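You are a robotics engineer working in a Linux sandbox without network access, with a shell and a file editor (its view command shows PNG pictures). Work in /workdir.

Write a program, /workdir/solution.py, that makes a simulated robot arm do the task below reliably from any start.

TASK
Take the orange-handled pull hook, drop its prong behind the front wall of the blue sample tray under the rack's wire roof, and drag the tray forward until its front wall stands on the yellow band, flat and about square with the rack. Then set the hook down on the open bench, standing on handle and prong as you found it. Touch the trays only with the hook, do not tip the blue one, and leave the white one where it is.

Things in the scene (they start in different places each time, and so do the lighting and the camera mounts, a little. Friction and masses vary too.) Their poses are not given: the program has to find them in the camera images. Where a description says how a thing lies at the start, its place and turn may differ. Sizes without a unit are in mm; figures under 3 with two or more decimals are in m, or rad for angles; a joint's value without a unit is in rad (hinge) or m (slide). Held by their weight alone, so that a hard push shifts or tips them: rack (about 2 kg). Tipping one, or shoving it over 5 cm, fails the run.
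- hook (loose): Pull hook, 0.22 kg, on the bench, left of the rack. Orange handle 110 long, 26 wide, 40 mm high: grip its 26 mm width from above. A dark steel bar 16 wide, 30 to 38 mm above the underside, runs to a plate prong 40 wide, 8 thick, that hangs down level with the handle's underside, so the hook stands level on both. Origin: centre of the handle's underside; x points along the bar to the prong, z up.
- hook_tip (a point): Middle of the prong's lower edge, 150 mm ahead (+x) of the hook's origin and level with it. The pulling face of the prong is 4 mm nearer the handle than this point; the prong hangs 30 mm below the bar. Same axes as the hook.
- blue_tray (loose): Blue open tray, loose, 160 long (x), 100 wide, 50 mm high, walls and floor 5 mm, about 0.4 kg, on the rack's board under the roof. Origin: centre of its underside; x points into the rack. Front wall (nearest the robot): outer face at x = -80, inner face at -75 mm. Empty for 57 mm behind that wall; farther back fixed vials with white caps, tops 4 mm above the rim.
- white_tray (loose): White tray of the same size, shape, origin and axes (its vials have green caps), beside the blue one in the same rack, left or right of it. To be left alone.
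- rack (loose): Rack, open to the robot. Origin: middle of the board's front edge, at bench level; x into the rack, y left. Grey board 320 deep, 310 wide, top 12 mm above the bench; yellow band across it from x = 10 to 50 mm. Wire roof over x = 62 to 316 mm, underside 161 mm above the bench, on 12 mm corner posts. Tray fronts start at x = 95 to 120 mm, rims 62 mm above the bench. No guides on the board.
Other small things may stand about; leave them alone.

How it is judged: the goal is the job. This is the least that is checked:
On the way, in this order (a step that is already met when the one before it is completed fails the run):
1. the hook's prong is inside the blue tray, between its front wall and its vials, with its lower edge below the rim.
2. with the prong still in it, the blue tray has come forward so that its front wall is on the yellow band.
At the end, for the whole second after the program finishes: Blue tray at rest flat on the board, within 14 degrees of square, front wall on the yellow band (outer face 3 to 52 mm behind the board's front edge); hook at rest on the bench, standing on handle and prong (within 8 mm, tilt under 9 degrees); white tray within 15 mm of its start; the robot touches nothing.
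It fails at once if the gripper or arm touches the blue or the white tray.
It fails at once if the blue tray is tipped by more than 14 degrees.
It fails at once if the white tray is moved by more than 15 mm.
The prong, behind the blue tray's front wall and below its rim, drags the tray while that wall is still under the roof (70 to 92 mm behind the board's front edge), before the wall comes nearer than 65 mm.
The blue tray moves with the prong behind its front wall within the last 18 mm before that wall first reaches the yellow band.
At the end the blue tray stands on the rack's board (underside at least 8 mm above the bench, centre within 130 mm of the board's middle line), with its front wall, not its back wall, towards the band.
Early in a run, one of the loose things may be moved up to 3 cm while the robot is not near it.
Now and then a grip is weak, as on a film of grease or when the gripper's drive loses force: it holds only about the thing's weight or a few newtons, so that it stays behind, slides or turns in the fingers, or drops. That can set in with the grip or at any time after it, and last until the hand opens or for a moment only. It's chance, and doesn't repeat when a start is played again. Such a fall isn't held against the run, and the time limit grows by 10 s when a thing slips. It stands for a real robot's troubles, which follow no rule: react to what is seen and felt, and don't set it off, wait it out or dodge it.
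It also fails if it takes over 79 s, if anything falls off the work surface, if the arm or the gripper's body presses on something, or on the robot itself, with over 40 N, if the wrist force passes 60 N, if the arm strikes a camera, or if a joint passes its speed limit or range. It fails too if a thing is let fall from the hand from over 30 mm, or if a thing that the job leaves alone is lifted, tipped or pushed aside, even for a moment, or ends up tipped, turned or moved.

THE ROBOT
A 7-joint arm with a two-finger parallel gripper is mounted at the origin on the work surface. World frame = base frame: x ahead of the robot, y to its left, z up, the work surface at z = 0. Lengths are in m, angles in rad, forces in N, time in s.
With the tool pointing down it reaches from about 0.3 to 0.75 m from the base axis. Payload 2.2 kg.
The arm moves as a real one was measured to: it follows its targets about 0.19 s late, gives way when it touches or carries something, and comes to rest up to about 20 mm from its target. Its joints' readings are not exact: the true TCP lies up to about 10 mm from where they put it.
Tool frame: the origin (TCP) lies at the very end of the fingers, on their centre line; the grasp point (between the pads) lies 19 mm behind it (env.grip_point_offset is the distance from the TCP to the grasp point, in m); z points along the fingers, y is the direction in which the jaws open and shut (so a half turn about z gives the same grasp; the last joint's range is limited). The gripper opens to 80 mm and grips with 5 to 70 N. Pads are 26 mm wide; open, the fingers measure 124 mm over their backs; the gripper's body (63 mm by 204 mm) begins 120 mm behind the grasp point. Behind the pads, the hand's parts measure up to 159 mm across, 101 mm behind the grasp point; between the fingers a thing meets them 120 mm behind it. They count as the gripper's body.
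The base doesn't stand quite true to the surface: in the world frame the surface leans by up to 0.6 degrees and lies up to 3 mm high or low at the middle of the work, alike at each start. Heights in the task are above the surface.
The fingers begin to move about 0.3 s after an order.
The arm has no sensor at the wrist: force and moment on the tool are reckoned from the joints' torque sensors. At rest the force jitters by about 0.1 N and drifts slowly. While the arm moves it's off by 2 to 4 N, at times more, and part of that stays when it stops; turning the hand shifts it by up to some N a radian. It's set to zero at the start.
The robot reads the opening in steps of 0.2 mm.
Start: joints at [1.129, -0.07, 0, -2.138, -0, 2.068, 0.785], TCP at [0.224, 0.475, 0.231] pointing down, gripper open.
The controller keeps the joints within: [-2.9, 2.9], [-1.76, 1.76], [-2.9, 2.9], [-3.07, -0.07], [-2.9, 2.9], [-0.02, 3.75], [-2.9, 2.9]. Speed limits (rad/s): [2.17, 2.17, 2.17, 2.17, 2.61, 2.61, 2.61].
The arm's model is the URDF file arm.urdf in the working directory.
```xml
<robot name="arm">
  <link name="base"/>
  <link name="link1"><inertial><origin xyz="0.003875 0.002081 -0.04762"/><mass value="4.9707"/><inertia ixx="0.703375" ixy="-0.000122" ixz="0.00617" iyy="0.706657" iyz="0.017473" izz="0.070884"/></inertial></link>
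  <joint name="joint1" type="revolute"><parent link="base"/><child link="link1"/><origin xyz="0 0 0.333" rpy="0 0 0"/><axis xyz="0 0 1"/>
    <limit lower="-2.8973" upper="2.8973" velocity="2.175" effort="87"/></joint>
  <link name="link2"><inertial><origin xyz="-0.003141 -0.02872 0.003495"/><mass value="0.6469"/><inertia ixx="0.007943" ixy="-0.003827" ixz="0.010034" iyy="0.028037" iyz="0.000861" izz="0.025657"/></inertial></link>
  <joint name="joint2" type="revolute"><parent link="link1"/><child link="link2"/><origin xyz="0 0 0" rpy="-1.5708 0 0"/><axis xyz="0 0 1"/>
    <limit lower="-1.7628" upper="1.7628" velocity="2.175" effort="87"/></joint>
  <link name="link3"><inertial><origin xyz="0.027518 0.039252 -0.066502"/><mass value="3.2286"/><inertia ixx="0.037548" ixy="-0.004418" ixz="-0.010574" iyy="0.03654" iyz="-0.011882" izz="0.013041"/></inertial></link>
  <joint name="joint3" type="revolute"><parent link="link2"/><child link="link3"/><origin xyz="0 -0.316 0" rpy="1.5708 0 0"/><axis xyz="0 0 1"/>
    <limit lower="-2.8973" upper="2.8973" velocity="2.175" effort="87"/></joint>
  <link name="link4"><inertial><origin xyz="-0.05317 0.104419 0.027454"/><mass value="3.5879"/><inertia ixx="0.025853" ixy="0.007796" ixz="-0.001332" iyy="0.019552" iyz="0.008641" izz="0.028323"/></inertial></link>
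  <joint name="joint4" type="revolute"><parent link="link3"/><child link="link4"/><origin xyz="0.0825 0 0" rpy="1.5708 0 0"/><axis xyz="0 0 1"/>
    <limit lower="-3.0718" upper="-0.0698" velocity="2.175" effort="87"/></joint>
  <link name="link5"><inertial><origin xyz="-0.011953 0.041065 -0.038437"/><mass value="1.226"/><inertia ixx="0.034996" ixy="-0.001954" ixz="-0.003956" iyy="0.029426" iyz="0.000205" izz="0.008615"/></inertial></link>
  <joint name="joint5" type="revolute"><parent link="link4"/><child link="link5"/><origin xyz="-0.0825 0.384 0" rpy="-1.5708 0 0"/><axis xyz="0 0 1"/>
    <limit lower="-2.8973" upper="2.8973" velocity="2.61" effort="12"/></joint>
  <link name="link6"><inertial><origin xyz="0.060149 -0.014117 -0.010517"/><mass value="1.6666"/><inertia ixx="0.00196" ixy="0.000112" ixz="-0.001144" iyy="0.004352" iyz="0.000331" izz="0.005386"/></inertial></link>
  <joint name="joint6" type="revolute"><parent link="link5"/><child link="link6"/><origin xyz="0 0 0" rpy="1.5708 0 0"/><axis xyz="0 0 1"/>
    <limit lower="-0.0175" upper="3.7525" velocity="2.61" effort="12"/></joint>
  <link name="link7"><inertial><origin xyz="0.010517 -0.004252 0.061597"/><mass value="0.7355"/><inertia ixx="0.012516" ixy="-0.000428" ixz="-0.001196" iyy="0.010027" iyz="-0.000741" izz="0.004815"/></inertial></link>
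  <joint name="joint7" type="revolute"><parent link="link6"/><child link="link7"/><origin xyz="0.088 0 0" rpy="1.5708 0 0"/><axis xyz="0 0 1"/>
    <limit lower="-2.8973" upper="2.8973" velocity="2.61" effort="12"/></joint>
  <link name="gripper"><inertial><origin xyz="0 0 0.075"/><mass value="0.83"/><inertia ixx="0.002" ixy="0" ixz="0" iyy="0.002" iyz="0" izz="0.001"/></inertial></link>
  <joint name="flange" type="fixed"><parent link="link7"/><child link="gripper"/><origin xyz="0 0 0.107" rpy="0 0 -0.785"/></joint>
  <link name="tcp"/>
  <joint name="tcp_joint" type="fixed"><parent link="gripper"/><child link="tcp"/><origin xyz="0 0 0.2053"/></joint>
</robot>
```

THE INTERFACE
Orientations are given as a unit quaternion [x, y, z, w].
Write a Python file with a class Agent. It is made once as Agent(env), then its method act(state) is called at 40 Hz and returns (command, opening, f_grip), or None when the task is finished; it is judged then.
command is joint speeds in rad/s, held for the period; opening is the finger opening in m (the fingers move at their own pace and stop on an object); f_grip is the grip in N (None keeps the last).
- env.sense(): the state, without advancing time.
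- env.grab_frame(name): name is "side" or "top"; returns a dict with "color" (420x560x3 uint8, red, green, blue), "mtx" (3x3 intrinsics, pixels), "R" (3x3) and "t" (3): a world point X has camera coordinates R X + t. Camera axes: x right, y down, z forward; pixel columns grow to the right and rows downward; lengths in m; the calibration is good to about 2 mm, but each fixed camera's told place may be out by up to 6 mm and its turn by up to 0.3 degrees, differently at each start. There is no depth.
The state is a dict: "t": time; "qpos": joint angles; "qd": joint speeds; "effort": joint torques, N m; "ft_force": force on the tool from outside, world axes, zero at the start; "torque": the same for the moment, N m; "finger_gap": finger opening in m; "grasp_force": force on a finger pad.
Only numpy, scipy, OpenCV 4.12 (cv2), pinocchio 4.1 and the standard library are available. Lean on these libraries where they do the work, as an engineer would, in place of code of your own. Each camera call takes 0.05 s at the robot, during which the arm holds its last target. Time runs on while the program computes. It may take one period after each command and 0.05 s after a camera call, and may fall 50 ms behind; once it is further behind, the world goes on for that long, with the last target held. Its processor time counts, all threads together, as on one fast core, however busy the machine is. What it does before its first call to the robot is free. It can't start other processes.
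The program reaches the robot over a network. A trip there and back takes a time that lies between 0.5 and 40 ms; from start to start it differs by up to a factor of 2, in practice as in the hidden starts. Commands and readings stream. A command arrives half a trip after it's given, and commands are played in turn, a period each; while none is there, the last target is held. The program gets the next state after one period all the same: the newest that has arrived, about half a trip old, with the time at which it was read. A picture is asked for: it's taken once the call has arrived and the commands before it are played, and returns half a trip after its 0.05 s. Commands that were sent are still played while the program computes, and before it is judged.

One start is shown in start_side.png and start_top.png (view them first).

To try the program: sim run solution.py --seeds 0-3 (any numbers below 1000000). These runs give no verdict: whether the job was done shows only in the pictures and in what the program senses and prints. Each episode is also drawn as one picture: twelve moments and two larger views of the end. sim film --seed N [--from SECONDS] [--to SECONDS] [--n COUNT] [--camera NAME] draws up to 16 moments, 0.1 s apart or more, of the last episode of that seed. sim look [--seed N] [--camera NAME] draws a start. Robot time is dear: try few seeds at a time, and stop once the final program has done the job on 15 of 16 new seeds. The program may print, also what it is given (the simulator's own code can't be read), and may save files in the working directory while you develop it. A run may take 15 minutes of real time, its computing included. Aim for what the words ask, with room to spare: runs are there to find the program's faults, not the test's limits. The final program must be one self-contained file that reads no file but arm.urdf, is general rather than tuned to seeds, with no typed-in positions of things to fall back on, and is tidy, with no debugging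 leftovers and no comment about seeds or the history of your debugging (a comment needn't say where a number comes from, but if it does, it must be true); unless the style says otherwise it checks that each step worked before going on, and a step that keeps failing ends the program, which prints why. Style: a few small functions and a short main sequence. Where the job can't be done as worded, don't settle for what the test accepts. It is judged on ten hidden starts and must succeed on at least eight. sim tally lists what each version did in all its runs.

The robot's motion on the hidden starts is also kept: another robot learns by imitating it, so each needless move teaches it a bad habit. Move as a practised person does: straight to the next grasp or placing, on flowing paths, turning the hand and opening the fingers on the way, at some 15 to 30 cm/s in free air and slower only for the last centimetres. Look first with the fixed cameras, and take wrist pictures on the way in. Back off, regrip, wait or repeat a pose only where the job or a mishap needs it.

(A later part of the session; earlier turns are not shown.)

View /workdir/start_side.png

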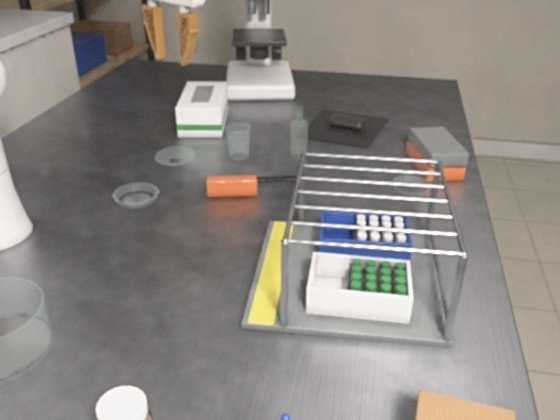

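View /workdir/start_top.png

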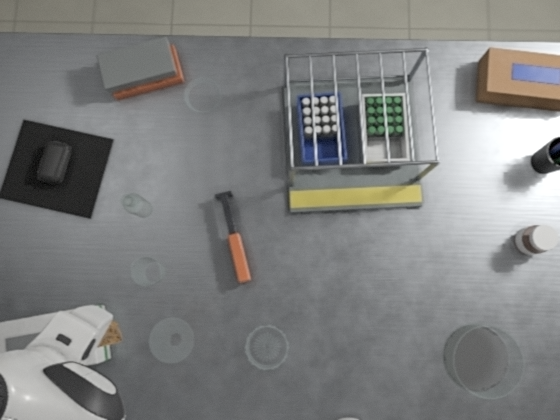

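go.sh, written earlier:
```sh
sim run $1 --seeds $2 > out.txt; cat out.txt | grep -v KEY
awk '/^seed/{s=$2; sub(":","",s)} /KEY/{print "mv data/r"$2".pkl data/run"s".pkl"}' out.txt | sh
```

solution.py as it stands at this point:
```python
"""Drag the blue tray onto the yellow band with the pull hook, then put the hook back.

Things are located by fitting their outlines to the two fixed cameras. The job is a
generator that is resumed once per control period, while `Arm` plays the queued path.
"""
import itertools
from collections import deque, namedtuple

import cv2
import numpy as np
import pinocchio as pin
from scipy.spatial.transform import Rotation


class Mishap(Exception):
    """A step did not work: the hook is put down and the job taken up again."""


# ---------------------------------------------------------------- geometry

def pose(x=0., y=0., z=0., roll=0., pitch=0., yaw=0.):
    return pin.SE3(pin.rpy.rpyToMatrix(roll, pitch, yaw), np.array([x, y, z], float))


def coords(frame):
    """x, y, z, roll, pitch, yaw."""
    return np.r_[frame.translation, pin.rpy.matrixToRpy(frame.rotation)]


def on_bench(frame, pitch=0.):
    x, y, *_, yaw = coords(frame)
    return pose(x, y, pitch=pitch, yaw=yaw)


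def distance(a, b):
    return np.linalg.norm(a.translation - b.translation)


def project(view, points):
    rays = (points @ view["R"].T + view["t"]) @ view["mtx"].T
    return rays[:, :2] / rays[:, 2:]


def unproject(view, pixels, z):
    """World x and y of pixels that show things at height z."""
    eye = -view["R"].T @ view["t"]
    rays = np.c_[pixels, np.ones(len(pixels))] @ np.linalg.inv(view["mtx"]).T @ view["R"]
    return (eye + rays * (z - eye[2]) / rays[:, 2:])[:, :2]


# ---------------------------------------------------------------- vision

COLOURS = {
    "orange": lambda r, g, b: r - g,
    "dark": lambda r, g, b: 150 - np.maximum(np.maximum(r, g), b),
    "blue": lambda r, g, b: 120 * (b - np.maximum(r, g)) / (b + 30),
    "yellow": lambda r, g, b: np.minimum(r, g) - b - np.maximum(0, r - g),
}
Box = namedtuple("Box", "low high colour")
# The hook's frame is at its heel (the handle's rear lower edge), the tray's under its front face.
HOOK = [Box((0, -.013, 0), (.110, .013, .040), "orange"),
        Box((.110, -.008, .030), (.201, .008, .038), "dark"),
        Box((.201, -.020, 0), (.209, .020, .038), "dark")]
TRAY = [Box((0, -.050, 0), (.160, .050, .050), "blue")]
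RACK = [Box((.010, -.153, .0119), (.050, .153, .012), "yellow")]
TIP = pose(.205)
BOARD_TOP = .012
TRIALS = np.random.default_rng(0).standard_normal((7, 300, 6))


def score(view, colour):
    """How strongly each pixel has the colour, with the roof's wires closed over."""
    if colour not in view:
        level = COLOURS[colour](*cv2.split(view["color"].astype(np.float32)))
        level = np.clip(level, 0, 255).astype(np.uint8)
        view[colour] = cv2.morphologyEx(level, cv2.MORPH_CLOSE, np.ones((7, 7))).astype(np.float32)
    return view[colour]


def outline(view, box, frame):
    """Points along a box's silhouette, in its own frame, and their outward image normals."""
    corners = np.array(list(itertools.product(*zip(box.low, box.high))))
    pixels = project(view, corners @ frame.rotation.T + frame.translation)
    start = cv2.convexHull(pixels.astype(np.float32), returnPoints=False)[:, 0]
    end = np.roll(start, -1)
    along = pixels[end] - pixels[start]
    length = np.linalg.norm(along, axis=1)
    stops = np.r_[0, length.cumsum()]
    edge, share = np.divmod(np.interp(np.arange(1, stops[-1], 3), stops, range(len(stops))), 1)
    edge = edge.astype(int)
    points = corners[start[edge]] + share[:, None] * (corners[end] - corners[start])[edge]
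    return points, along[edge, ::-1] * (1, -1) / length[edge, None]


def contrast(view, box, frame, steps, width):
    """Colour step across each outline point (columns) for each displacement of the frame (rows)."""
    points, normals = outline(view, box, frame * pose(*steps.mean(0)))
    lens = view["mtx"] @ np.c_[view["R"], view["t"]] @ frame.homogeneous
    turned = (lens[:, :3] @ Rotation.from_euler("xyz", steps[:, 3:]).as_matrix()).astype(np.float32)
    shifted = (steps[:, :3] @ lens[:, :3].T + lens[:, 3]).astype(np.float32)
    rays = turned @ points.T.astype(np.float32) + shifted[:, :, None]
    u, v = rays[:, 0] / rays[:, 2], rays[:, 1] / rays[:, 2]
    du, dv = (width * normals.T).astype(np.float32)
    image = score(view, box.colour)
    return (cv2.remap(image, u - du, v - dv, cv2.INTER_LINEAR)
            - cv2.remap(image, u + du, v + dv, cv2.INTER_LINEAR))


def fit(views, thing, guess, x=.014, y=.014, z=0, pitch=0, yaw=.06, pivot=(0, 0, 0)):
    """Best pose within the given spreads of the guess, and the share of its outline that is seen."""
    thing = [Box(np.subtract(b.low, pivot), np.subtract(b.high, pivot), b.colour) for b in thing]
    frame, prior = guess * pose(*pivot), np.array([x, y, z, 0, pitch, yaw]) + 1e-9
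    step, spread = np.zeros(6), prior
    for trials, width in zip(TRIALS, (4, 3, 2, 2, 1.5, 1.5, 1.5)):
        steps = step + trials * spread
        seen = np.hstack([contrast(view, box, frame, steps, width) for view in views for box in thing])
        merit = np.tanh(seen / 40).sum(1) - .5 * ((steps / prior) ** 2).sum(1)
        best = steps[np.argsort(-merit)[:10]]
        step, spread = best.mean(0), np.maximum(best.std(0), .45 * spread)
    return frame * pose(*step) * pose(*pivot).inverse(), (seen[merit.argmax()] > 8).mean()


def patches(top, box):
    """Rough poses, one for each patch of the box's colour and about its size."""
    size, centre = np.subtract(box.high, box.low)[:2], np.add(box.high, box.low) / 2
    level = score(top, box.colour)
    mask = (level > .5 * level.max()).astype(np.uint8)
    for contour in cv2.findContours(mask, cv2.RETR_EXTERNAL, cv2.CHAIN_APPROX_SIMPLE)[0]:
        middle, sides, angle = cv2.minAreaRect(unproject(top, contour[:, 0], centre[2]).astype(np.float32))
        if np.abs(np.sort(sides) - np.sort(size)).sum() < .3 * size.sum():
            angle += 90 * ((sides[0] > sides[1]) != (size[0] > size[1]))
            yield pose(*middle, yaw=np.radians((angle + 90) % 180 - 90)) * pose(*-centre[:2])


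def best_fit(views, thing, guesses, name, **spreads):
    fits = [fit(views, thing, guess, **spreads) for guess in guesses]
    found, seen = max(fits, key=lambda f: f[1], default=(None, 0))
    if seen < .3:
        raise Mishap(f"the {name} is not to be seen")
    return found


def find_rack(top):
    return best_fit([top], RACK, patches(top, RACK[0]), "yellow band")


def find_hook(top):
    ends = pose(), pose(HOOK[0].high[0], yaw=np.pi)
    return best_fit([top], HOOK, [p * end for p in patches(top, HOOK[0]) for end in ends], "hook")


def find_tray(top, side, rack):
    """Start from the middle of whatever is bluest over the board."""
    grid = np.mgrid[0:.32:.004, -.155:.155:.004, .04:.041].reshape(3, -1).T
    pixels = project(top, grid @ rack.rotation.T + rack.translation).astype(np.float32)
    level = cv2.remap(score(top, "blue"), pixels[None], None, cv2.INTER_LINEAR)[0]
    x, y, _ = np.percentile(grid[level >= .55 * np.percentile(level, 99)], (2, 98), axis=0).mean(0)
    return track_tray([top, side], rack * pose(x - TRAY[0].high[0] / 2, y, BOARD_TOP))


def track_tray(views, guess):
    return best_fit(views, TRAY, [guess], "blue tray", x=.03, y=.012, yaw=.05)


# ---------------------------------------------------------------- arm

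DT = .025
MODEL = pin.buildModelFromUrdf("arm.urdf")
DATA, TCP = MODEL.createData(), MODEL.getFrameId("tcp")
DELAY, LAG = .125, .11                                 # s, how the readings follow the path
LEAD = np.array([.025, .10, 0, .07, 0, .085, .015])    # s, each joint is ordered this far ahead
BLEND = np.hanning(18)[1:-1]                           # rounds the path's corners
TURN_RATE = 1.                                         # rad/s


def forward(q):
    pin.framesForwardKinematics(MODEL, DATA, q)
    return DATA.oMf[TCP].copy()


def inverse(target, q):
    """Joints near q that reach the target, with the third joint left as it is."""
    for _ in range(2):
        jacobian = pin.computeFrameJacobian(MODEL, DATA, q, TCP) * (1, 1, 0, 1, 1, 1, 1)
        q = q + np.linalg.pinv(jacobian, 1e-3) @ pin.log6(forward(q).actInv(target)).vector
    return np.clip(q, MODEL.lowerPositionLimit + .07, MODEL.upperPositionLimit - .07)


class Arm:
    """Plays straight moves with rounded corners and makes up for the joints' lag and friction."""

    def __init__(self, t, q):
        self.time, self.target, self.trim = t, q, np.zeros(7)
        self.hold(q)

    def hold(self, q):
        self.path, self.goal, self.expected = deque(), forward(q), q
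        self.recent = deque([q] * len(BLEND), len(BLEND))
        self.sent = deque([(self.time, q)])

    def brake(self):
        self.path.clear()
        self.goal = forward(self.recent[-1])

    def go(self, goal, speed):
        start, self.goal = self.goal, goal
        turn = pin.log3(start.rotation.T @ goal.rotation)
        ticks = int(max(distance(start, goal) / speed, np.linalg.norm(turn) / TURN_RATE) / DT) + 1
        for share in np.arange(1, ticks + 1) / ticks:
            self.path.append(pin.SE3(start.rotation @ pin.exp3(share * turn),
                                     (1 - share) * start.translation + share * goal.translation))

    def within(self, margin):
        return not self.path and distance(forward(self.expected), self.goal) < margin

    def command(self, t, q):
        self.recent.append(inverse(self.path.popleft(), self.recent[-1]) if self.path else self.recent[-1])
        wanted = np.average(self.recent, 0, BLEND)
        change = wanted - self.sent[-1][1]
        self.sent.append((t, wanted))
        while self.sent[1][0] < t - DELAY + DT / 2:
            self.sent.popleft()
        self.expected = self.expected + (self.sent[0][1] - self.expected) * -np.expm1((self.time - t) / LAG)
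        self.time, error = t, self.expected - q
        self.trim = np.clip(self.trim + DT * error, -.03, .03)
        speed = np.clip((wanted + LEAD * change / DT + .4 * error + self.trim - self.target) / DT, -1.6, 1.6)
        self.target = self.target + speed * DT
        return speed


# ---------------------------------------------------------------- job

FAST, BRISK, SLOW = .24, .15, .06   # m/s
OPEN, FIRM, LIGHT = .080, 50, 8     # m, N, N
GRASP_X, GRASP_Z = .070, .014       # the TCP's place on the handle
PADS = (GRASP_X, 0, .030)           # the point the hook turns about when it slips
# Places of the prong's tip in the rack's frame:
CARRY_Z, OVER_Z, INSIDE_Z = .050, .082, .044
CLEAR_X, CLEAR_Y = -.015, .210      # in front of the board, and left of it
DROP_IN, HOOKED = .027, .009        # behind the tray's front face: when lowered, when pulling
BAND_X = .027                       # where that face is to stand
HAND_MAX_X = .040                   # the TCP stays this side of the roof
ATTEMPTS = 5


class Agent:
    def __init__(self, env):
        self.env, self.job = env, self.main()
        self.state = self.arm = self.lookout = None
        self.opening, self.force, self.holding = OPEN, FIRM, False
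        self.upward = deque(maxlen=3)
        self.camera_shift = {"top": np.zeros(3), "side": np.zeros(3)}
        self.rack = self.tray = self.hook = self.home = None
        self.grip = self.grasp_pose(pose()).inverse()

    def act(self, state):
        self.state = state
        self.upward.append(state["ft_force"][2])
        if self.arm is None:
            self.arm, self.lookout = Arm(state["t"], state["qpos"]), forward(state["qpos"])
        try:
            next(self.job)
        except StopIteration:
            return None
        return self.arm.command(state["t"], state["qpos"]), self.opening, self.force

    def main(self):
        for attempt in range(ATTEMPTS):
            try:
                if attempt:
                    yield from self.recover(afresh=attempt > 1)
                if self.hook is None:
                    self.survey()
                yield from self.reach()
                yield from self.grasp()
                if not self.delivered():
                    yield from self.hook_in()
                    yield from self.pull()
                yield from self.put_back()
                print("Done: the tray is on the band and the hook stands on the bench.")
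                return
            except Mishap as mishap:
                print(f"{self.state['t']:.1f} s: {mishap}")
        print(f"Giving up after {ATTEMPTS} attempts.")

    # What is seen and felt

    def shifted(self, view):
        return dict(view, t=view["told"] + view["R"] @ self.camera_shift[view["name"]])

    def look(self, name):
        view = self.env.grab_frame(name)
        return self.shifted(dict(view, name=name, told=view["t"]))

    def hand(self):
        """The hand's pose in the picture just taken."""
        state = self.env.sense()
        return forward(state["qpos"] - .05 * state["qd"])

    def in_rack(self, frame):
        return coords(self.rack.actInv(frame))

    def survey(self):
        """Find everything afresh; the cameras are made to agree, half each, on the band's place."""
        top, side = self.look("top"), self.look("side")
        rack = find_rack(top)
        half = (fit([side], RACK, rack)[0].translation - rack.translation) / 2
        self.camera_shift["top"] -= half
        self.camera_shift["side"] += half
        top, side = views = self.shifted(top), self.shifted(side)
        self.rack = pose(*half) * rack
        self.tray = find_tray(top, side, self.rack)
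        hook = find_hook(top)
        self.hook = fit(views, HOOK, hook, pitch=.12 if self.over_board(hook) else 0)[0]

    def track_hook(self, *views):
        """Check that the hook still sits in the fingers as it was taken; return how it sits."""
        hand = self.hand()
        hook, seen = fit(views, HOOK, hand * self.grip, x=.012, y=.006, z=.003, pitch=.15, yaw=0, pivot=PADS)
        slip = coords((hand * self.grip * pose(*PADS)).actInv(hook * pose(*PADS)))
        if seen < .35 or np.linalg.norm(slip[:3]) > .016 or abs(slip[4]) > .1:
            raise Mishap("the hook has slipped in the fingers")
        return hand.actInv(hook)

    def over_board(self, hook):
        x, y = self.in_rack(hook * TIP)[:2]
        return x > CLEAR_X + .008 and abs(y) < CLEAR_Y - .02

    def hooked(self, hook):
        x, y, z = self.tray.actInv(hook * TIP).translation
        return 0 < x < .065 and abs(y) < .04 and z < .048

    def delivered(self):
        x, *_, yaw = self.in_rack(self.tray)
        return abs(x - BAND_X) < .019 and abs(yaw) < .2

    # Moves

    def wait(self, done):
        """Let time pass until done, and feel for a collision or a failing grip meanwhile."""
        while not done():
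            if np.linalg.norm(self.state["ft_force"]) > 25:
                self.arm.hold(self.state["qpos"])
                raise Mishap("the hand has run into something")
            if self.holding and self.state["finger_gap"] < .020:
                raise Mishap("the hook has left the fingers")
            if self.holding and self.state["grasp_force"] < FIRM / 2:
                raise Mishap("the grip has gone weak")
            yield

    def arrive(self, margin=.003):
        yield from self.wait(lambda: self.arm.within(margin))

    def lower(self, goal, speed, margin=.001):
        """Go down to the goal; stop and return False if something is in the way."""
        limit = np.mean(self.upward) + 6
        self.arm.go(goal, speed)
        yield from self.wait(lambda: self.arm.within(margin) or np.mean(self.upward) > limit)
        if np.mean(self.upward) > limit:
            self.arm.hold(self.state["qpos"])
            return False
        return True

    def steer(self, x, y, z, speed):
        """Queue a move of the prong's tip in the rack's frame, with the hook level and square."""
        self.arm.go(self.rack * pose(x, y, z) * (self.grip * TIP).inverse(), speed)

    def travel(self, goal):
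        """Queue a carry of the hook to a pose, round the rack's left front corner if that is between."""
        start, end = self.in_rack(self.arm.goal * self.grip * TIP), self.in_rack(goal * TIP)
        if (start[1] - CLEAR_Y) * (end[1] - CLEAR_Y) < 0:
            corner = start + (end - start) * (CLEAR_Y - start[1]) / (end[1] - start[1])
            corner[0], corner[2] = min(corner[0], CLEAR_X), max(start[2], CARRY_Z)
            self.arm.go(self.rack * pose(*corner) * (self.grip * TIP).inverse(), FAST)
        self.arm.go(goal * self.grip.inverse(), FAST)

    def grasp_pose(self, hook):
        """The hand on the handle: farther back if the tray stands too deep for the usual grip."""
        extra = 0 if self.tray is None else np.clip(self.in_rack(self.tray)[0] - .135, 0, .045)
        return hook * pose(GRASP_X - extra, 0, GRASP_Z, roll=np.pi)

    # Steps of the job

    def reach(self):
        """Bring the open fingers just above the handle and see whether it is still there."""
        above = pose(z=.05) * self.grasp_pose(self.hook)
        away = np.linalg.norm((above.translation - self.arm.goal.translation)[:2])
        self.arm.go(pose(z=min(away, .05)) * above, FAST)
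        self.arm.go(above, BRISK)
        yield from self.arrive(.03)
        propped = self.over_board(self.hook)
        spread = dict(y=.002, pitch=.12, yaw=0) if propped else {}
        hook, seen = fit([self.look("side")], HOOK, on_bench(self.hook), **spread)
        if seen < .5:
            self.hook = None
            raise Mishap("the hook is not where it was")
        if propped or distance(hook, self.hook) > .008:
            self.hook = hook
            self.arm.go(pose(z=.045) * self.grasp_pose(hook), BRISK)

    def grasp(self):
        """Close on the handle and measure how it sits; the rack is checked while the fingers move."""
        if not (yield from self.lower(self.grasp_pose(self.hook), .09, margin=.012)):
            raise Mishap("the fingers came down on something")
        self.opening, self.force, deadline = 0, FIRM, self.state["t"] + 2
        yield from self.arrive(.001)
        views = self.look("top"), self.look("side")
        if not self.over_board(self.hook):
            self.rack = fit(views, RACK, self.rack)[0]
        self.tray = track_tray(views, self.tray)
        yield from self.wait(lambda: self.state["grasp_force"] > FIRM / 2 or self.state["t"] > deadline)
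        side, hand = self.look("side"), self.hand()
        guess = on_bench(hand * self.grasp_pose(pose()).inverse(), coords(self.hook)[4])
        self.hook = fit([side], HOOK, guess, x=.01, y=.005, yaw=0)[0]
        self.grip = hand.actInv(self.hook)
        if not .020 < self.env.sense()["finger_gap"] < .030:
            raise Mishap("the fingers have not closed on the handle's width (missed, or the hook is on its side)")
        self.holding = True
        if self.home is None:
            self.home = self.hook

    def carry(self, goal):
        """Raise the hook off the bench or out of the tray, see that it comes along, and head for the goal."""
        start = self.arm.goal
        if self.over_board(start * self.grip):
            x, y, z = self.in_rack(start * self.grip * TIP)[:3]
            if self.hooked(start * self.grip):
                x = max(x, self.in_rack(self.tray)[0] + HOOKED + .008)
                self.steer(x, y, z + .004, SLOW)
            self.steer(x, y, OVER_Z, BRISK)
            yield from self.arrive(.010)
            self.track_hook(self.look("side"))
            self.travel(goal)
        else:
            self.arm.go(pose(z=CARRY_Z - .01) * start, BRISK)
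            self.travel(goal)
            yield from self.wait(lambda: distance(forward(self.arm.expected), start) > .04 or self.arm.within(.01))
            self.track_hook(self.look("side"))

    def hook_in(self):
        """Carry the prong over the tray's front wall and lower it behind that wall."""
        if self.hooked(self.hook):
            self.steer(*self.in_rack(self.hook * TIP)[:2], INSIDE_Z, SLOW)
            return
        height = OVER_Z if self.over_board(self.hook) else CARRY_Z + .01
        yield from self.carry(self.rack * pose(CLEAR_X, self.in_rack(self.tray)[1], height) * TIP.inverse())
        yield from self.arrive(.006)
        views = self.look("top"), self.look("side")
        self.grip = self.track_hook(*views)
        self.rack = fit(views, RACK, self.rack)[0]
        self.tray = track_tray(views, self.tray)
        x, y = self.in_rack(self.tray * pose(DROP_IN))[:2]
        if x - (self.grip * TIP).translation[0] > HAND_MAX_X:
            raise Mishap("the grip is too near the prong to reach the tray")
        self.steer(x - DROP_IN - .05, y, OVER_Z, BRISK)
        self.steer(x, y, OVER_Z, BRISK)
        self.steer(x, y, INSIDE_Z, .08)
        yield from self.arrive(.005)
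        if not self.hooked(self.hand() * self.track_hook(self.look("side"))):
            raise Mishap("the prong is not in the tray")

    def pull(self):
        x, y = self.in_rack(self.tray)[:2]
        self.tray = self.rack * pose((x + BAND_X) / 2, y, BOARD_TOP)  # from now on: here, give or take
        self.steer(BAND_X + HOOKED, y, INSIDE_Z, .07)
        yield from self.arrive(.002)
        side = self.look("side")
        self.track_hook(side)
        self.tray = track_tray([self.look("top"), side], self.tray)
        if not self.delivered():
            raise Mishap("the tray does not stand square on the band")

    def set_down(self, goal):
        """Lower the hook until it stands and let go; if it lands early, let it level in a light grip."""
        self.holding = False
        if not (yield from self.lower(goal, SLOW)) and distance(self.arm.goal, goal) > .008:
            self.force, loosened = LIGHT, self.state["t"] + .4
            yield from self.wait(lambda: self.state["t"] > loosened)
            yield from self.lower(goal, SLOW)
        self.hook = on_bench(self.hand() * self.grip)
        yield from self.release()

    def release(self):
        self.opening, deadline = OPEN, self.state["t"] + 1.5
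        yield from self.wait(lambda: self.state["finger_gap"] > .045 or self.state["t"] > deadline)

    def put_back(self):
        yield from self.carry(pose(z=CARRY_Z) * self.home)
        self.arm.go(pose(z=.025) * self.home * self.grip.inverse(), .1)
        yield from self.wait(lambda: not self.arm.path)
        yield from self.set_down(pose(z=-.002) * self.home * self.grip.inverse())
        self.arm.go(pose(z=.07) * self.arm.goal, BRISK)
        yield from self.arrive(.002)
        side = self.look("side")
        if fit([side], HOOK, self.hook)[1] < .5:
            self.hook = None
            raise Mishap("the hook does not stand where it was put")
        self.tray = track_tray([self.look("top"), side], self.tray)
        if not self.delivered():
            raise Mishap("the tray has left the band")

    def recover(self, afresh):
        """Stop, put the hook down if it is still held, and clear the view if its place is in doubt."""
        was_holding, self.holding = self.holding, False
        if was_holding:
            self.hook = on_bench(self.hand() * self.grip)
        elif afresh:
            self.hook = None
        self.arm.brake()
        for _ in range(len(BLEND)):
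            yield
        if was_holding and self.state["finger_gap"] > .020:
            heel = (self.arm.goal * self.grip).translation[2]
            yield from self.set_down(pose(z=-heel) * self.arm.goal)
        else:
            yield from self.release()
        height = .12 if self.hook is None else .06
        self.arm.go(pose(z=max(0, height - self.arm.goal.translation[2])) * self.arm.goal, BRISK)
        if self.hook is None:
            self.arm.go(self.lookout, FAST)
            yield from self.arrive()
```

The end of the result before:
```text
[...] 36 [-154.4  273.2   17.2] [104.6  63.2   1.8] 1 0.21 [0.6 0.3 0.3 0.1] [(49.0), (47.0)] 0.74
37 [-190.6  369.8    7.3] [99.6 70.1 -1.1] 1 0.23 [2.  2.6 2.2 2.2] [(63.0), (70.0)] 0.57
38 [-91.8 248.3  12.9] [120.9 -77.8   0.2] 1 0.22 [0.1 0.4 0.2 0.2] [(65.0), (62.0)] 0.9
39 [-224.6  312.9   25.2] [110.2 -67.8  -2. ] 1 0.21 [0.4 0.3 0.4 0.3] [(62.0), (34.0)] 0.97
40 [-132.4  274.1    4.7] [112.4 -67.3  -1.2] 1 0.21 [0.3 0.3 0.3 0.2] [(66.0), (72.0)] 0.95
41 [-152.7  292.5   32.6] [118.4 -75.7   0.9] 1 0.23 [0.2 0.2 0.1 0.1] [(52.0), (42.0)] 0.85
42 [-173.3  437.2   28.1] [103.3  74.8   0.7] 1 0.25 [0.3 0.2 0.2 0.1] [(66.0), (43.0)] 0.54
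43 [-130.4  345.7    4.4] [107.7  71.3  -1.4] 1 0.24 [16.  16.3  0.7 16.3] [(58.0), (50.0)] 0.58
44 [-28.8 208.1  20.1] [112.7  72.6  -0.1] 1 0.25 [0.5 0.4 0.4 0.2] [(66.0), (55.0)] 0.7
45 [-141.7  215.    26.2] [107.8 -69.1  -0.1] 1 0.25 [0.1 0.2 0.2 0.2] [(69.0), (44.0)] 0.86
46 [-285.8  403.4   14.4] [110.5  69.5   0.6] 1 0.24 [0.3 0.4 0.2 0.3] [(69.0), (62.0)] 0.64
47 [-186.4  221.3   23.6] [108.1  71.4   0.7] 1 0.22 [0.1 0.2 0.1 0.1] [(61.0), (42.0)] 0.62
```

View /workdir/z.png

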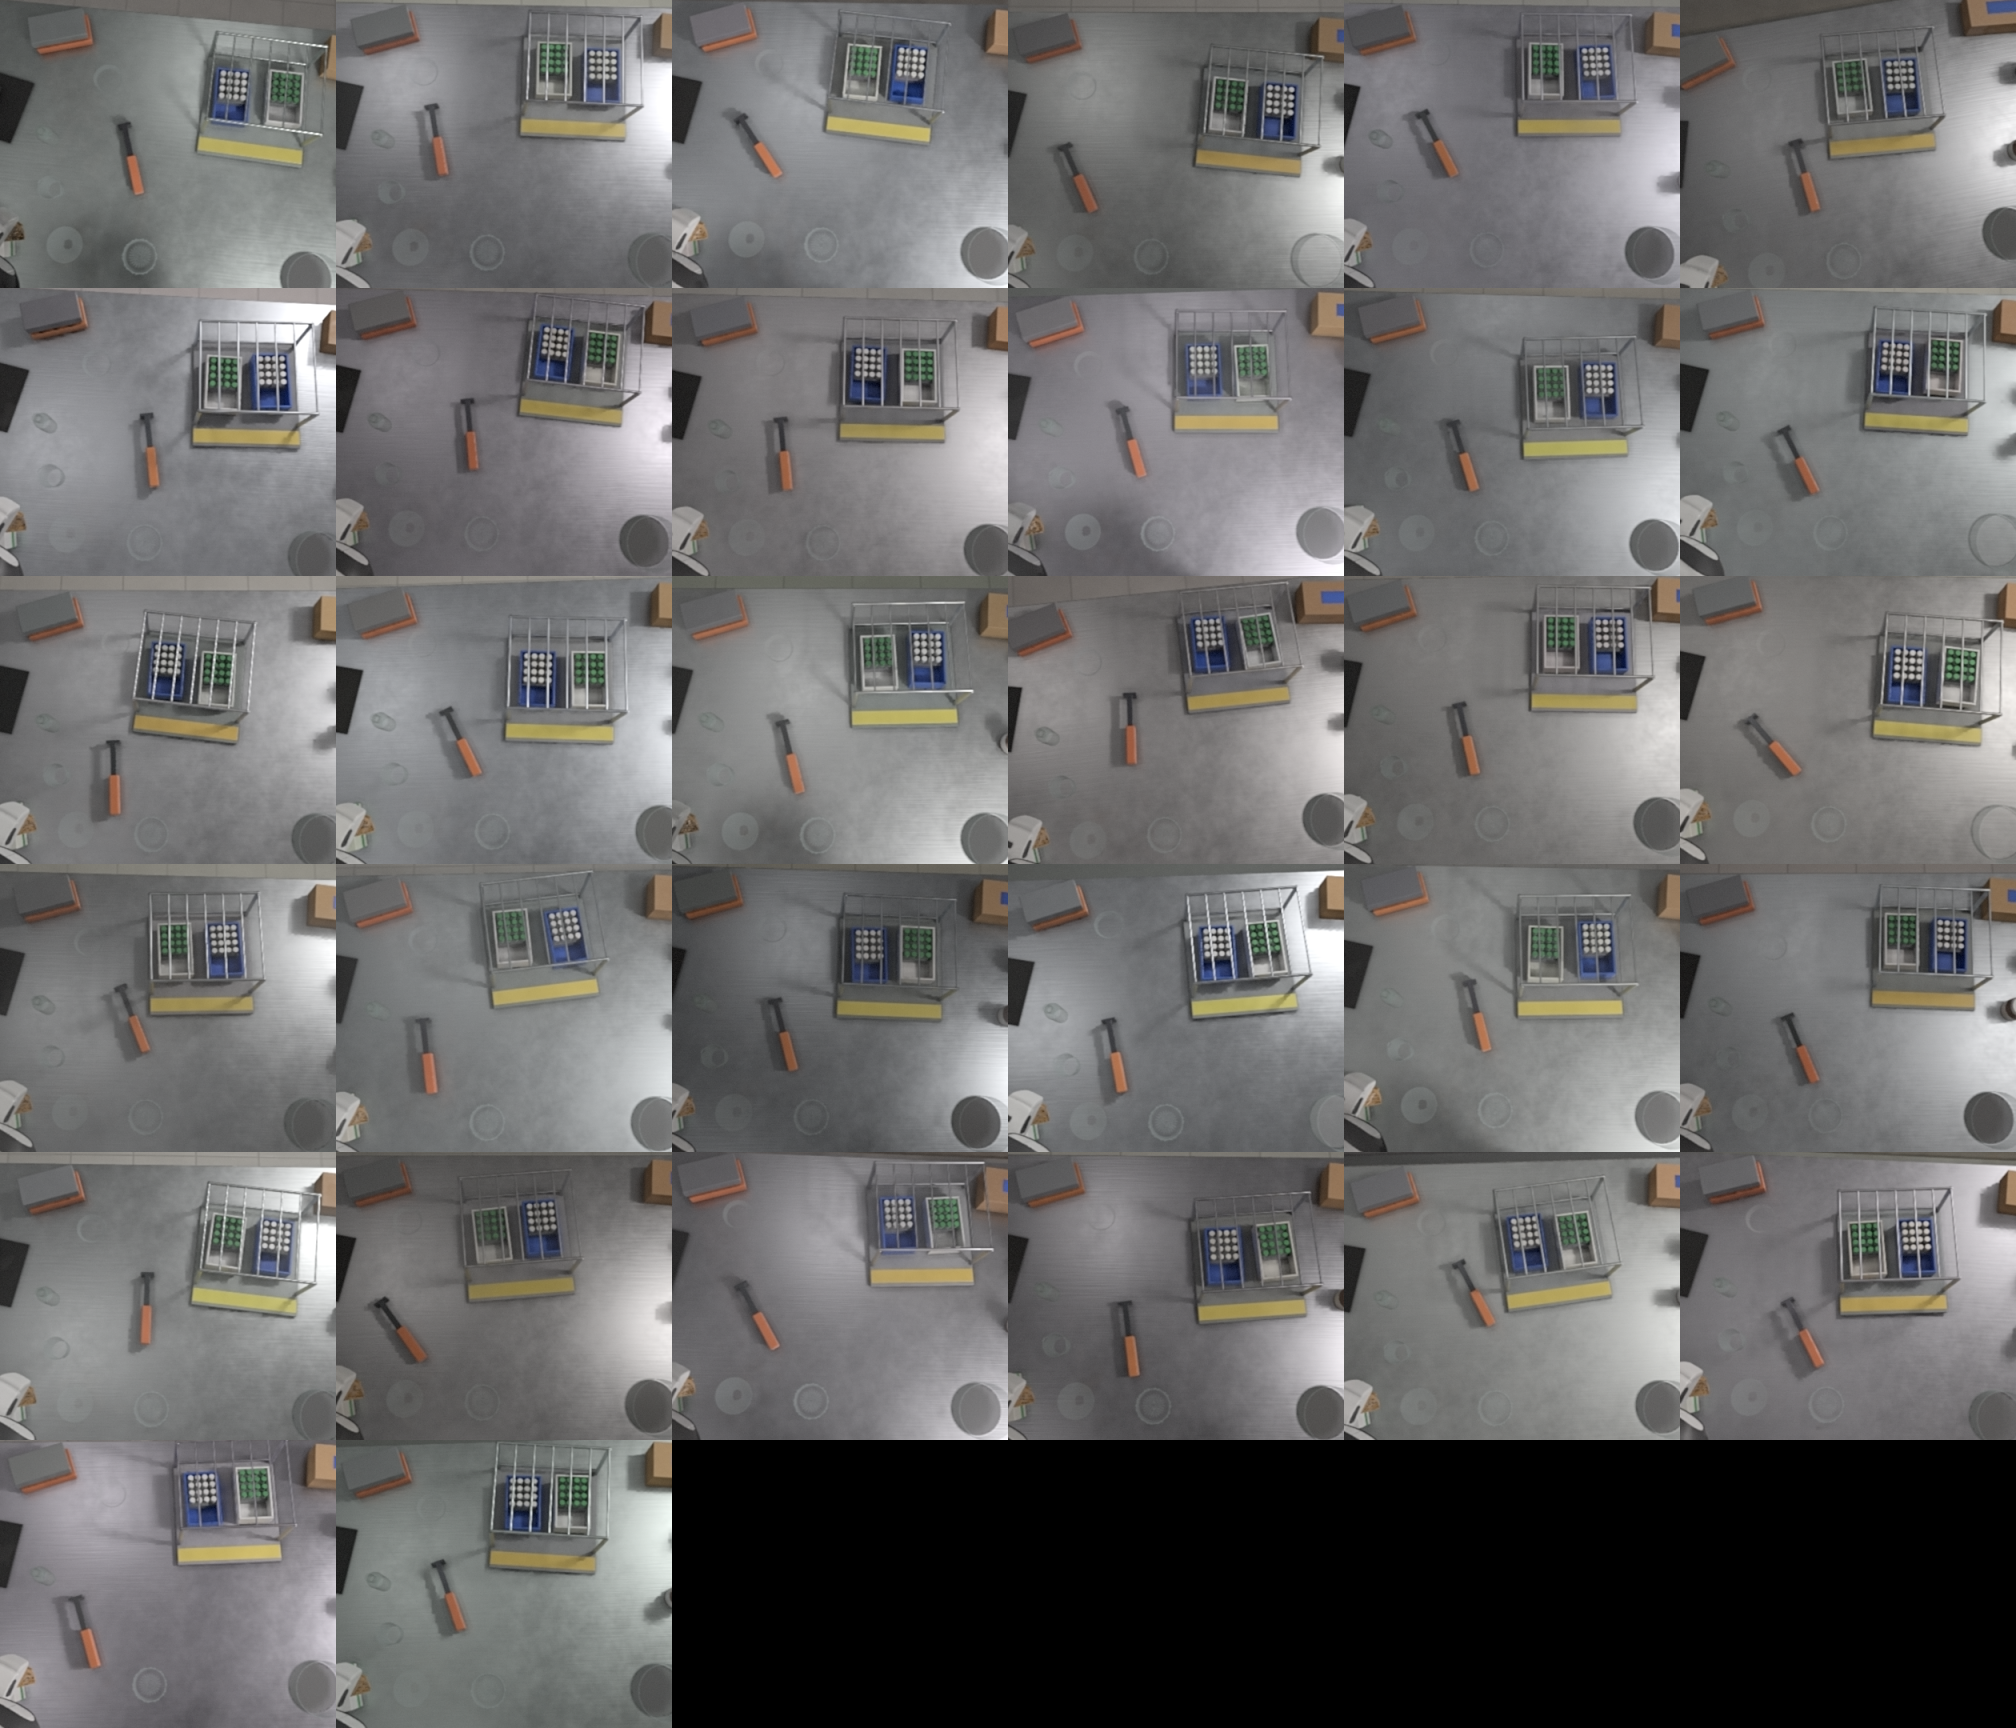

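```bash
cd /workdir; cat > t5.py <<'E'
import pickle,solution as S,numpy as np
from solution import pose
np.set_printoptions(suppress=True,precision=2,linewidth=200)
q0=np.array([1.129,-.065,0,-2.138,0,2.068,.785])
for x,tilt in((.32,0),(.27,0),(.25,0),(.32,.35),(.27,.15)):
    q=np.array([0,0.2,0,-2.5,0,2.7,.785])
    for _ in range(10): q=S.inverse(pose(x,0,.06,pitch=-tilt)*pose(roll=np.pi),q)
    print(x,tilt,q,S.forward(q).translation)
rng=np.random.default_rng(0);E={k:[] for k in(1,2,3)}
for i in range(48):
    f=pickle.load(open(f'data/s{i}.pkl','rb'))
    class Env:
        def grab_frame(s,n): return f[n]
    a=S.Agent(Env());a.survey();top,side=a.look('top'),a.look('side')
    pts=np.c_[np.arange(.056,.3,.005),np.full(49,.155),np.zeros(49)];T=a.hook.actInv(a.rack);p=pts@T.rotation.T+T.translation
    m=abs(p[:,1])<.122
    if m.any() and p[m,0].min()<.15: print('near',i,S.coords(a.rack),p[m,0].min())
    ref=S.fit([top],S.TRAY,a.tray,x=.003)[0]
    for k in E: E[k].append([a.rack.actInv(S.track_tray([top]*k+[side],ref*pose(*rng.normal(0,(.02,.008))))).translation[:2]-a.rack.actInv(ref).translation[:2] for _ in range(4)])
for k in E:
    e=abs(np.array(E[k])).max(1)*1e3;print(k,np.sort(e[:,0])[-5:],np.sort(e[:,1])[-8:],np.argsort(e[:,1])[-4:])
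E
OMP_NUM_THREADS=1 python3 t5.py
```

```text
0.32 0 [-0.   -0.37  0.   -2.97 -0.    2.59  0.79] [ 0.32 -0.    0.06]
0.27 0 [-0.   -0.57  0.   -3.   -0.    2.54  0.78] [ 0.33 -0.    0.11]
0.25 0 [-0.   -0.68 -0.   -3.   -0.    2.5   0.78] [ 0.34 -0.    0.14]
0.32 0.35 [-0.   -0.55  0.   -3.   -0.    3.1   0.78] [ 0.47 -0.    0.2 ]
0.27 0.15 [-0.   -0.74  0.   -3.   -0.    2.68  0.78] [ 0.4  -0.    0.19]
near 4 [ 0.51  0.06 -0.    0.   -0.   -0.1 ] 0.1433148915368791
near 34 [ 0.52  0.03 -0.   -0.   -0.    0.04] 0.14823018405579003
near 44 [ 0.51 -0.02 -0.    0.    0.    0.11] 0.06136136401244029
1 [2.48 3.19 3.21 4.42 5.92] [ 5.6   5.69  5.97  6.19  9.21 15.21 16.64 21.34] [21 16 43 27]
2 [2.03 2.65 2.78 3.76 6.06] [ 3.14  3.22  4.16  4.28  5.07  5.59  9.57 14.55] [37 10 21 27]
3 [1.68 2.   2.   2.3  5.83] [ 2.49  2.55  2.69  3.38  4.08  4.49  9.66 10.11] [35 10 21 29]
```

```bash
cd /workdir; python3 - <<'E'
s=open('solution.py').read()
def rep(a,b):
    global s
    assert s.count(a)==1,a
    s=s.replace(a,b)
a=s.index('def inverse(');b=s.index('class Arm')
s=s[:a]+'''def inverse(target, q):
    """Joints near q that reach the target, the third held still; at a joint limit, position comes first."""
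    free, weight = np.arange(7) != 2, np.array([1, 1, 1, .04, .04, .04])
    for _ in range(3):
        jacobian = weight[:, None] * pin.computeFrameJacobian(MODEL, DATA, q, TCP) * free
        miss = forward(q).actInv(target)
        moved = q + np.linalg.pinv(jacobian, 1e-4) @ (weight * np.r_[miss.translation, pin.log3(miss.rotation)])
        q = np.clip(moved, MODEL.lowerPositionLimit + .06, MODEL.upperPositionLimit - .06)
        free &= q == moved
    return q


'''+s[b:]
rep("distance(forward(self.expected), self.goal) < margin","distance(forward(self.expected), forward(self.recent[-1])) < margin")
rep('''        seen = np.hstack([contrast(view, box, frame, steps, width) for view in views for box in thing])
        merit = np.tanh(seen / 40).sum(1) - .5 * ((steps / prior) ** 2).sum(1)
''','''        seen = [np.hstack([contrast(view, box, frame, steps, width) for box in thing]) for view in views]
        merit = sum(view.get("weight", 1) * np.tanh(edges / 40).sum(1) for view, edges in zip(views, seen))
        merit = merit - .5 * ((steps / prior) ** 2).sum(1)
''')
rep("(seen[merit.argmax()] > 8).mean()","(np.hstack(seen)[merit.argmax()] > 8).mean()")
rep('''def track_tray(views, guess):
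    return best_fit(views, TRAY,''','''def track_tray(top, side, guess):
    """The top view counts for more: from the side the white tray can hide the blue one's lower edge."""
    return best_fit([dict(top, weight=3), side], TRAY,''')
rep("track_tray([top, side],","track_tray(top, side,")
s=s.replace("track_tray(views,","track_tray(*views,").replace('track_tray([self.look("top"), side],','track_tray(self.look("top"), side,')
a=s.index('    def grasp_pose');b=s.index('    # Steps of the job')
s=s[:a]+'''    def room(self, hook):
        """How far from the hook's heel the TCP may be without the gripper's body meeting the roof's left edge."""
        edge = np.array([hook.actInv(self.rack * pose(x, .155)).translation for x in np.arange(.056, .2, .005)])
        return edge[np.abs(edge[:, 1]) < .122, 0].min(initial=np.inf) - .055

    def grasp_pose(self, hook):
        """The hand on the handle: farther back for a deep tray; back, then leaning, for a roof close by."""
        deep = np.clip(self.in_rack(self.tray)[0] - .135, 0, .045)
        x = min(GRASP_X - deep, self.room(hook))
        lean = np.clip((GRASP_MIN_X - x) / .14, 0, .15)
        return hook * pose(max(x, GRASP_MIN_X), 0, GRASP_Z, pitch=-lean) * pose(roll=np.pi)

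'''+s[b:]
rep('''GRASP_X, GRASP_Z = .070, .014       # the TCP's place on the handle
PADS = (GRASP_X, 0, .030)           # the point the hook turns about when it slips
''','''GRASP_X, GRASP_Z = .070, .014       # the TCP's usual place on the handle
GRASP_MIN_X = .020                  # its rearmost place
''')
rep('''self.home = None
        self.grip = self.grasp_pose(pose()).inverse()
''','''self.home = self.grip = None
''')
rep('''        hand = self.hand()
        hook, seen = fit(views, HOOK, hand * self.grip, x=.012, y=.006, z=.003, pitch=.15, yaw=0, pivot=PADS)
        slip = coords((hand * self.grip * pose(*PADS)).actInv(hook * pose(*PADS)))
''','''        hand, pads = self.hand(), self.grip.actInv(pose(z=-self.env.grip_point_offset)).translation
        hook, seen = fit(views, HOOK, hand * self.grip, x=.012, y=.006, z=.003, pitch=.15, yaw=0, pivot=pads)
        slip = coords((hand * self.grip * pose(*pads)).actInv(hook * pose(*pads)))
''')
rep('''        if not (yield from self.lower(self.grasp_pose(self.hook), .09, margin=.012)):''','''        goal = self.grasp_pose(self.hook)
        if not (yield from self.lower(goal, .09, margin=.012)):''')
rep("hand * self.grasp_pose(pose()).inverse()","hand * goal.actInv(self.hook)")
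rep("abs(y) < CLEAR_Y - .02","abs(y) < BOARD_Y")
rep('''        if (start[1] - CLEAR_Y) * (end[1] - CLEAR_Y) < 0:
            corner = start + (end - start) * (CLEAR_Y - start[1]) / (end[1] - start[1])
''','''        if (start[1] - BOARD_Y) * (end[1] - BOARD_Y) < 0:
            y = min(CLEAR_Y, max(start[1], end[1]))
            corner = start + (end - start) * (y - start[1]) / (end[1] - start[1])
''')
rep('''DROP_IN, HOOKED''','''BOARD_Y = .175                      # up to here the prong overlaps the board
DROP_IN, HOOKED''')
rep('''        yield from self.carry(pose(z=CARRY_Z) * self.home)
        self.arm.go(pose(z=.025) * self.home * self.grip.inverse(), .1)
        yield from self.wait(lambda: not self.arm.path)
        yield from self.set_down(pose(z=-.002) * self.home * self.grip.inverse())
''','''        """Stand the hook where it was taken, or a little farther back if the hand needs the room."""
        spot = self.home * pose(min(0, self.room(self.home) - self.grip.inverse().translation[0]))
        yield from self.carry(pose(z=CARRY_Z) * spot)
        self.arm.go(pose(z=.025) * spot * self.grip.inverse(), .1)
        yield from self.wait(lambda: not self.arm.path)
        yield from self.set_down(pose(z=-.002) * spot * self.grip.inverse())
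''')
open('solution.py','w').write(s)
s=open('t5.py').read();open('t5.py','w').write(s[:s.index('rng=')])
E
python3 t5.py; cat solution.py devtail.py > dev.py; sh go.sh dev.py 44,43,27,28 | grep -v " rack "
```

```text
0.32 0 [-0.   -0.37 -0.   -2.97 -0.    2.59  0.79] [ 0.32 -0.    0.06]
0.27 0 [-0.   -0.46 -0.   -3.01 -0.    2.44  0.78] [0.27 0.   0.06]
0.25 0 [-0.   -0.47 -0.   -3.01 -0.    2.37  0.78] [0.25 0.   0.06]
0.32 0.35 [-0.   -0.41 -0.   -3.01 -0.    2.62  0.78] [0.31 0.   0.06]
0.27 0.15 [-0.   -0.46 -0.   -3.01 -0.    2.44  0.78] [0.27 0.   0.06]
seed 44: ran (17.54 s, 0.28 s of it while the program computed)
  peaks (forces smoothed over 0.04 s; joint_speed as a share of its limit): {'wrist_N': 3.67, 'joint_speed': 0.46}
  printed:
        2.5 hook 1 d [-0.8 -2.9 -0.   0.  -1.5] 0.66 at [166.4 270.8   0.    0.   18.5]
        3.7 tray 2 d [ 0.1  0.4  0.   0.  -0.2] 0.72 at [112.4  72.6  12.   -0.   -0. ]
        4.3 hook 1 d [-0.9 -4.6 -0.   0.   0. ] 0.63 at [165.2 274.7   0.   -0.   20.1]
        5.2 hook 1 d [ 0.9  0.4 -0.6  1.8  0. ] 0.62 at [153.2 271.8  41.2   0.4  20. ]
        6.5 hook 2 d [ 2.5  2.  -0.5  1.4  0. ] 0.79 at [-14.9  72.6  33.1   6.9  -0.4]
        6.5 tray 2 d [-0.1 -0.8  0.   0.   0.2] 0.73 at [112.3  71.2  12.    0.    0.2]
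        8.7 hook 1 d [-0.8  0.6  0.2  0.4  0. ] 0.78 at [137.1  72.7  42.    0.9  -0.2]
       10.7 hook 1 d [-0.   0.1 -0.3  0.2  0. ] 0.85 at [36.5 71.7 42.7  0.1 -0. ]
       10.7 tray 2 d [-37.4   4.   -0.   -0.   -1.9] 0.63 at [32.2 75.1 12.  -0.  -1.9]
       11.8 hook 1 d [-1.2  0.3 -1.4  0.3  0. ] 0.82 at [52.2 71.6 80.6 -0.5 -0. ]
       16.1 hook 1 d [-5.7  0.3  0.   0.  -3.6] 0.62 at [149.9 253.7   0.    0.   16.6]
       16.1 tray 2 d [-1.5  0.1 -0.  -0.   0.3] 0.63 at [30.7 75.3 12.  -0.  -1.6]
    Done: the tray is on the band and the hook stands on the bench.
seed 43: ran (17.26 s, 0.28 s of it while the program computed)
  peaks (forces smoothed over 0.04 s; joint_speed as a share of its limit): {'wrist_N': 3.42, 'joint_speed': 0.4}
  printed:
        2.0 hook 1 d [ 2.1 -3.2  0.   0.  -1.1] 0.80 at [ 76.5 354.2  -0.    0.    3.3]
        3.3 tray 2 d [ 0.2  0.5 -0.   0.  -0.6] 0.61 at [107.7  71.2  12.   -0.   -1.3]
        4.0 hook 1 d [ 1.6 -1.3 -0.  -0.   0. ] 0.59 at [ 75.2 360.4  -0.   -0.    4.4]
        4.8 hook 1 d [ 0.7 -0.6 -1.6  0.9  0. ] 0.76 at [ 71.9 345.5  41.3  -0.3   3.3]
        6.2 hook 2 d [ 1.7  2.6 -1.1  0.8  0. ] 0.78 at [-15.6  73.1  52.8   0.7  -0.3]
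        6.2 tray 2 d [ 0.   0.3  0.   0.  -0.1] 0.62 at [107.7  71.3  12.    0.   -1.3]
        8.4 hook 1 d [-0.8  2.7 -1.6  2.6 -0. ] 0.70 at [129.7  74.3  35.5   3.5   0.4]
       10.4 hook 1 d [ 2.1  0.3 -0.  -0.1 -0. ] 0.80 at [37.8 72.5 43.3  0.2 -0.3]
       10.4 tray 2 d [-37.7  -0.1  -0.    0.   -2. ] 0.54 at [29.6 71.3 12.   0.  -2. ]
       11.4 hook 1 d [-0.3  0.7 -1.2  0.2 -0. ] 0.79 at [50.5 70.5 81.  -0.7 -0.2]
       15.7 hook 1 d [ 0.4 -0.2 -0.  -0.  -1.9] 0.67 at [ 73.6 352.2  -0.   -0.    2.3]
       15.7 tray 2 d [ 0.3  0.7 -0.  -0.  -0.4] 0.56 at [29.9 72.  12.   0.  -2.4]
    Done: the tray is on the band and the hook stands on the bench.
seed 27: ran (16.65 s, 0.27 s of it while the program computed)
  peaks (forces smoothed over 0.04 s; joint_speed as a share of its limit): {'wrist_N': 3.41, 'joint_speed': 0.29}
  printed:
        2.1 hook 1 d [ -0.8 -25.9  -0.    0.   -2.4] 0.88 at [ -0.3 359.3  -0.    0.   27.7]
        3.4 tray 2 d [ 0.2  0.1 -0.  -0.  -0.5] 0.44 at [103.5  86.8  12.    0.   -4.2]
        4.1 hook 1 d [ 0.7 -0.4  0.   0.  -0. ] 0.86 at [ -1.5 357.6   0.    0.   27.7]
        4.9 hook 1 d [-0.5 -0.5 -1.   0.6  0. ] 0.92 at [  1.9 340.7  42.8  -0.6  26. ]
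        5.9 hook 2 d [ 0.8  3.5 -1.5  0.4 -0. ] 0.70 at [-13.6  89.9  54.3   0.4  -0.2]
        5.9 tray 2 d [ 0.5  0.3  0.  -0.  -0.4] 0.47 at [104.1  87.2  12.   -0.   -4.7]
        8.1 hook 1 d [-2.1  1.7 -1.9  1.8 -0. ] 0.67 at [124.2  86.9  37.3   2.6  -0.2]
       10.1 hook 1 d [-0.9  0.9 -0.3 -0.   0. ] 0.82 at [34.9 87.8 42.5  0.3  0.6]
       10.1 tray 2 d [-35.6  -5.8  -0.   -0.    1.4] 0.63 at [29.9 81.4 12.  -0.   1.4]
       11.1 hook 1 d [-1.1  1.  -1.4 -0.1  0. ] 0.82 at [49.6 88.9 82.7 -1.1  0.3]
       15.1 hook 1 d [ 0.3 -3.2  0.  -0.   0.3] 0.87 at [ -2.7 356.1   0.   -0.   27.7]
       15.1 tray 2 d [-0.  -0.4 -0.   0.   0.2] 0.66 at [29.9 81.  12.   0.   1.6]
    Done: the tray is on the band and the hook stands on the bench.
seed 28: ran (15.74 s, 0.33 s of it while the program computed)
  peaks (forces smoothed over 0.04 s; joint_speed as a share of its limit): {'wrist_N': 3.52, 'joint_speed': 0.3}
  printed:
        1.9 hook 1 d [ 0.5  0.1 -0.   0.  -1.6] 0.93 at [-37.1 199.   -0.    0.    7.6]
        3.1 tray 2 d [ 0.6 -0.9  0.  -0.   0.6] 0.75 at [108.1  75.7  12.   -0.    1.9]
        3.8 hook 1 d [-0.6 -1.2  0.   0.   0. ] 0.91 at [-39.4 202.    0.    0.    9.4]
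        4.6 hook 1 d [ 1.6  0.9 -2.   1.1  0. ] 0.87 at [-32.7 200.   48.3   0.3   8.7]
        5.2 hook 2 d [ 1.4  3.1 -1.3  0.8  0. ] 0.68 at [-11.4  79.3  53.4   0.6  -0.6]
        5.2 tray 2 d [-0.1  0.4  0.  -0.  -0.2] 0.74 at [107.6  76.5  12.   -0.    1.8]
        7.4 hook 1 d [-2.2  3.8  0.1 -0.4 -0. ] 0.89 at [129.2  79.5  44.2   0.4  -0.2]
        9.4 hook 1 d [-1.1  2.9 -0.8  0.4  0. ] 0.87 at [34.9 79.9 41.3  0.7  0.3]
        9.4 tray 2 d [-37.   -3.4   0.    0.    0. ] 0.68 at [30.4 73.1 12.   0.   0. ]
       10.4 hook 1 d [ 0.1  2.1 -0.9  0.2 -0. ] 0.82 at [48.7 82.8 82.1 -0.6 -0. ]
       14.2 hook 1 d [ 2.4  2.6  0.   0.  -1.9] 0.94 at [-40.7 196.3   0.   -0.    7.8]
       14.2 tray 2 d [-0.1 -0.4 -0.   0.   0.2] 0.70 at [30.2 72.7 12.   0.   0.2]
    Done: the tray is on the band and the hook stands on the bench.
seed 27 drawn, picture: /workdir/pics/film_91_27.png
seed 28 drawn, picture: /workdir/pics/film_91_28.png
seed 43 drawn, picture: /workdir/pics/film_91_43.png
seed 44 drawn, picture: /workdir/pics/film_91_44.png
4 run
```

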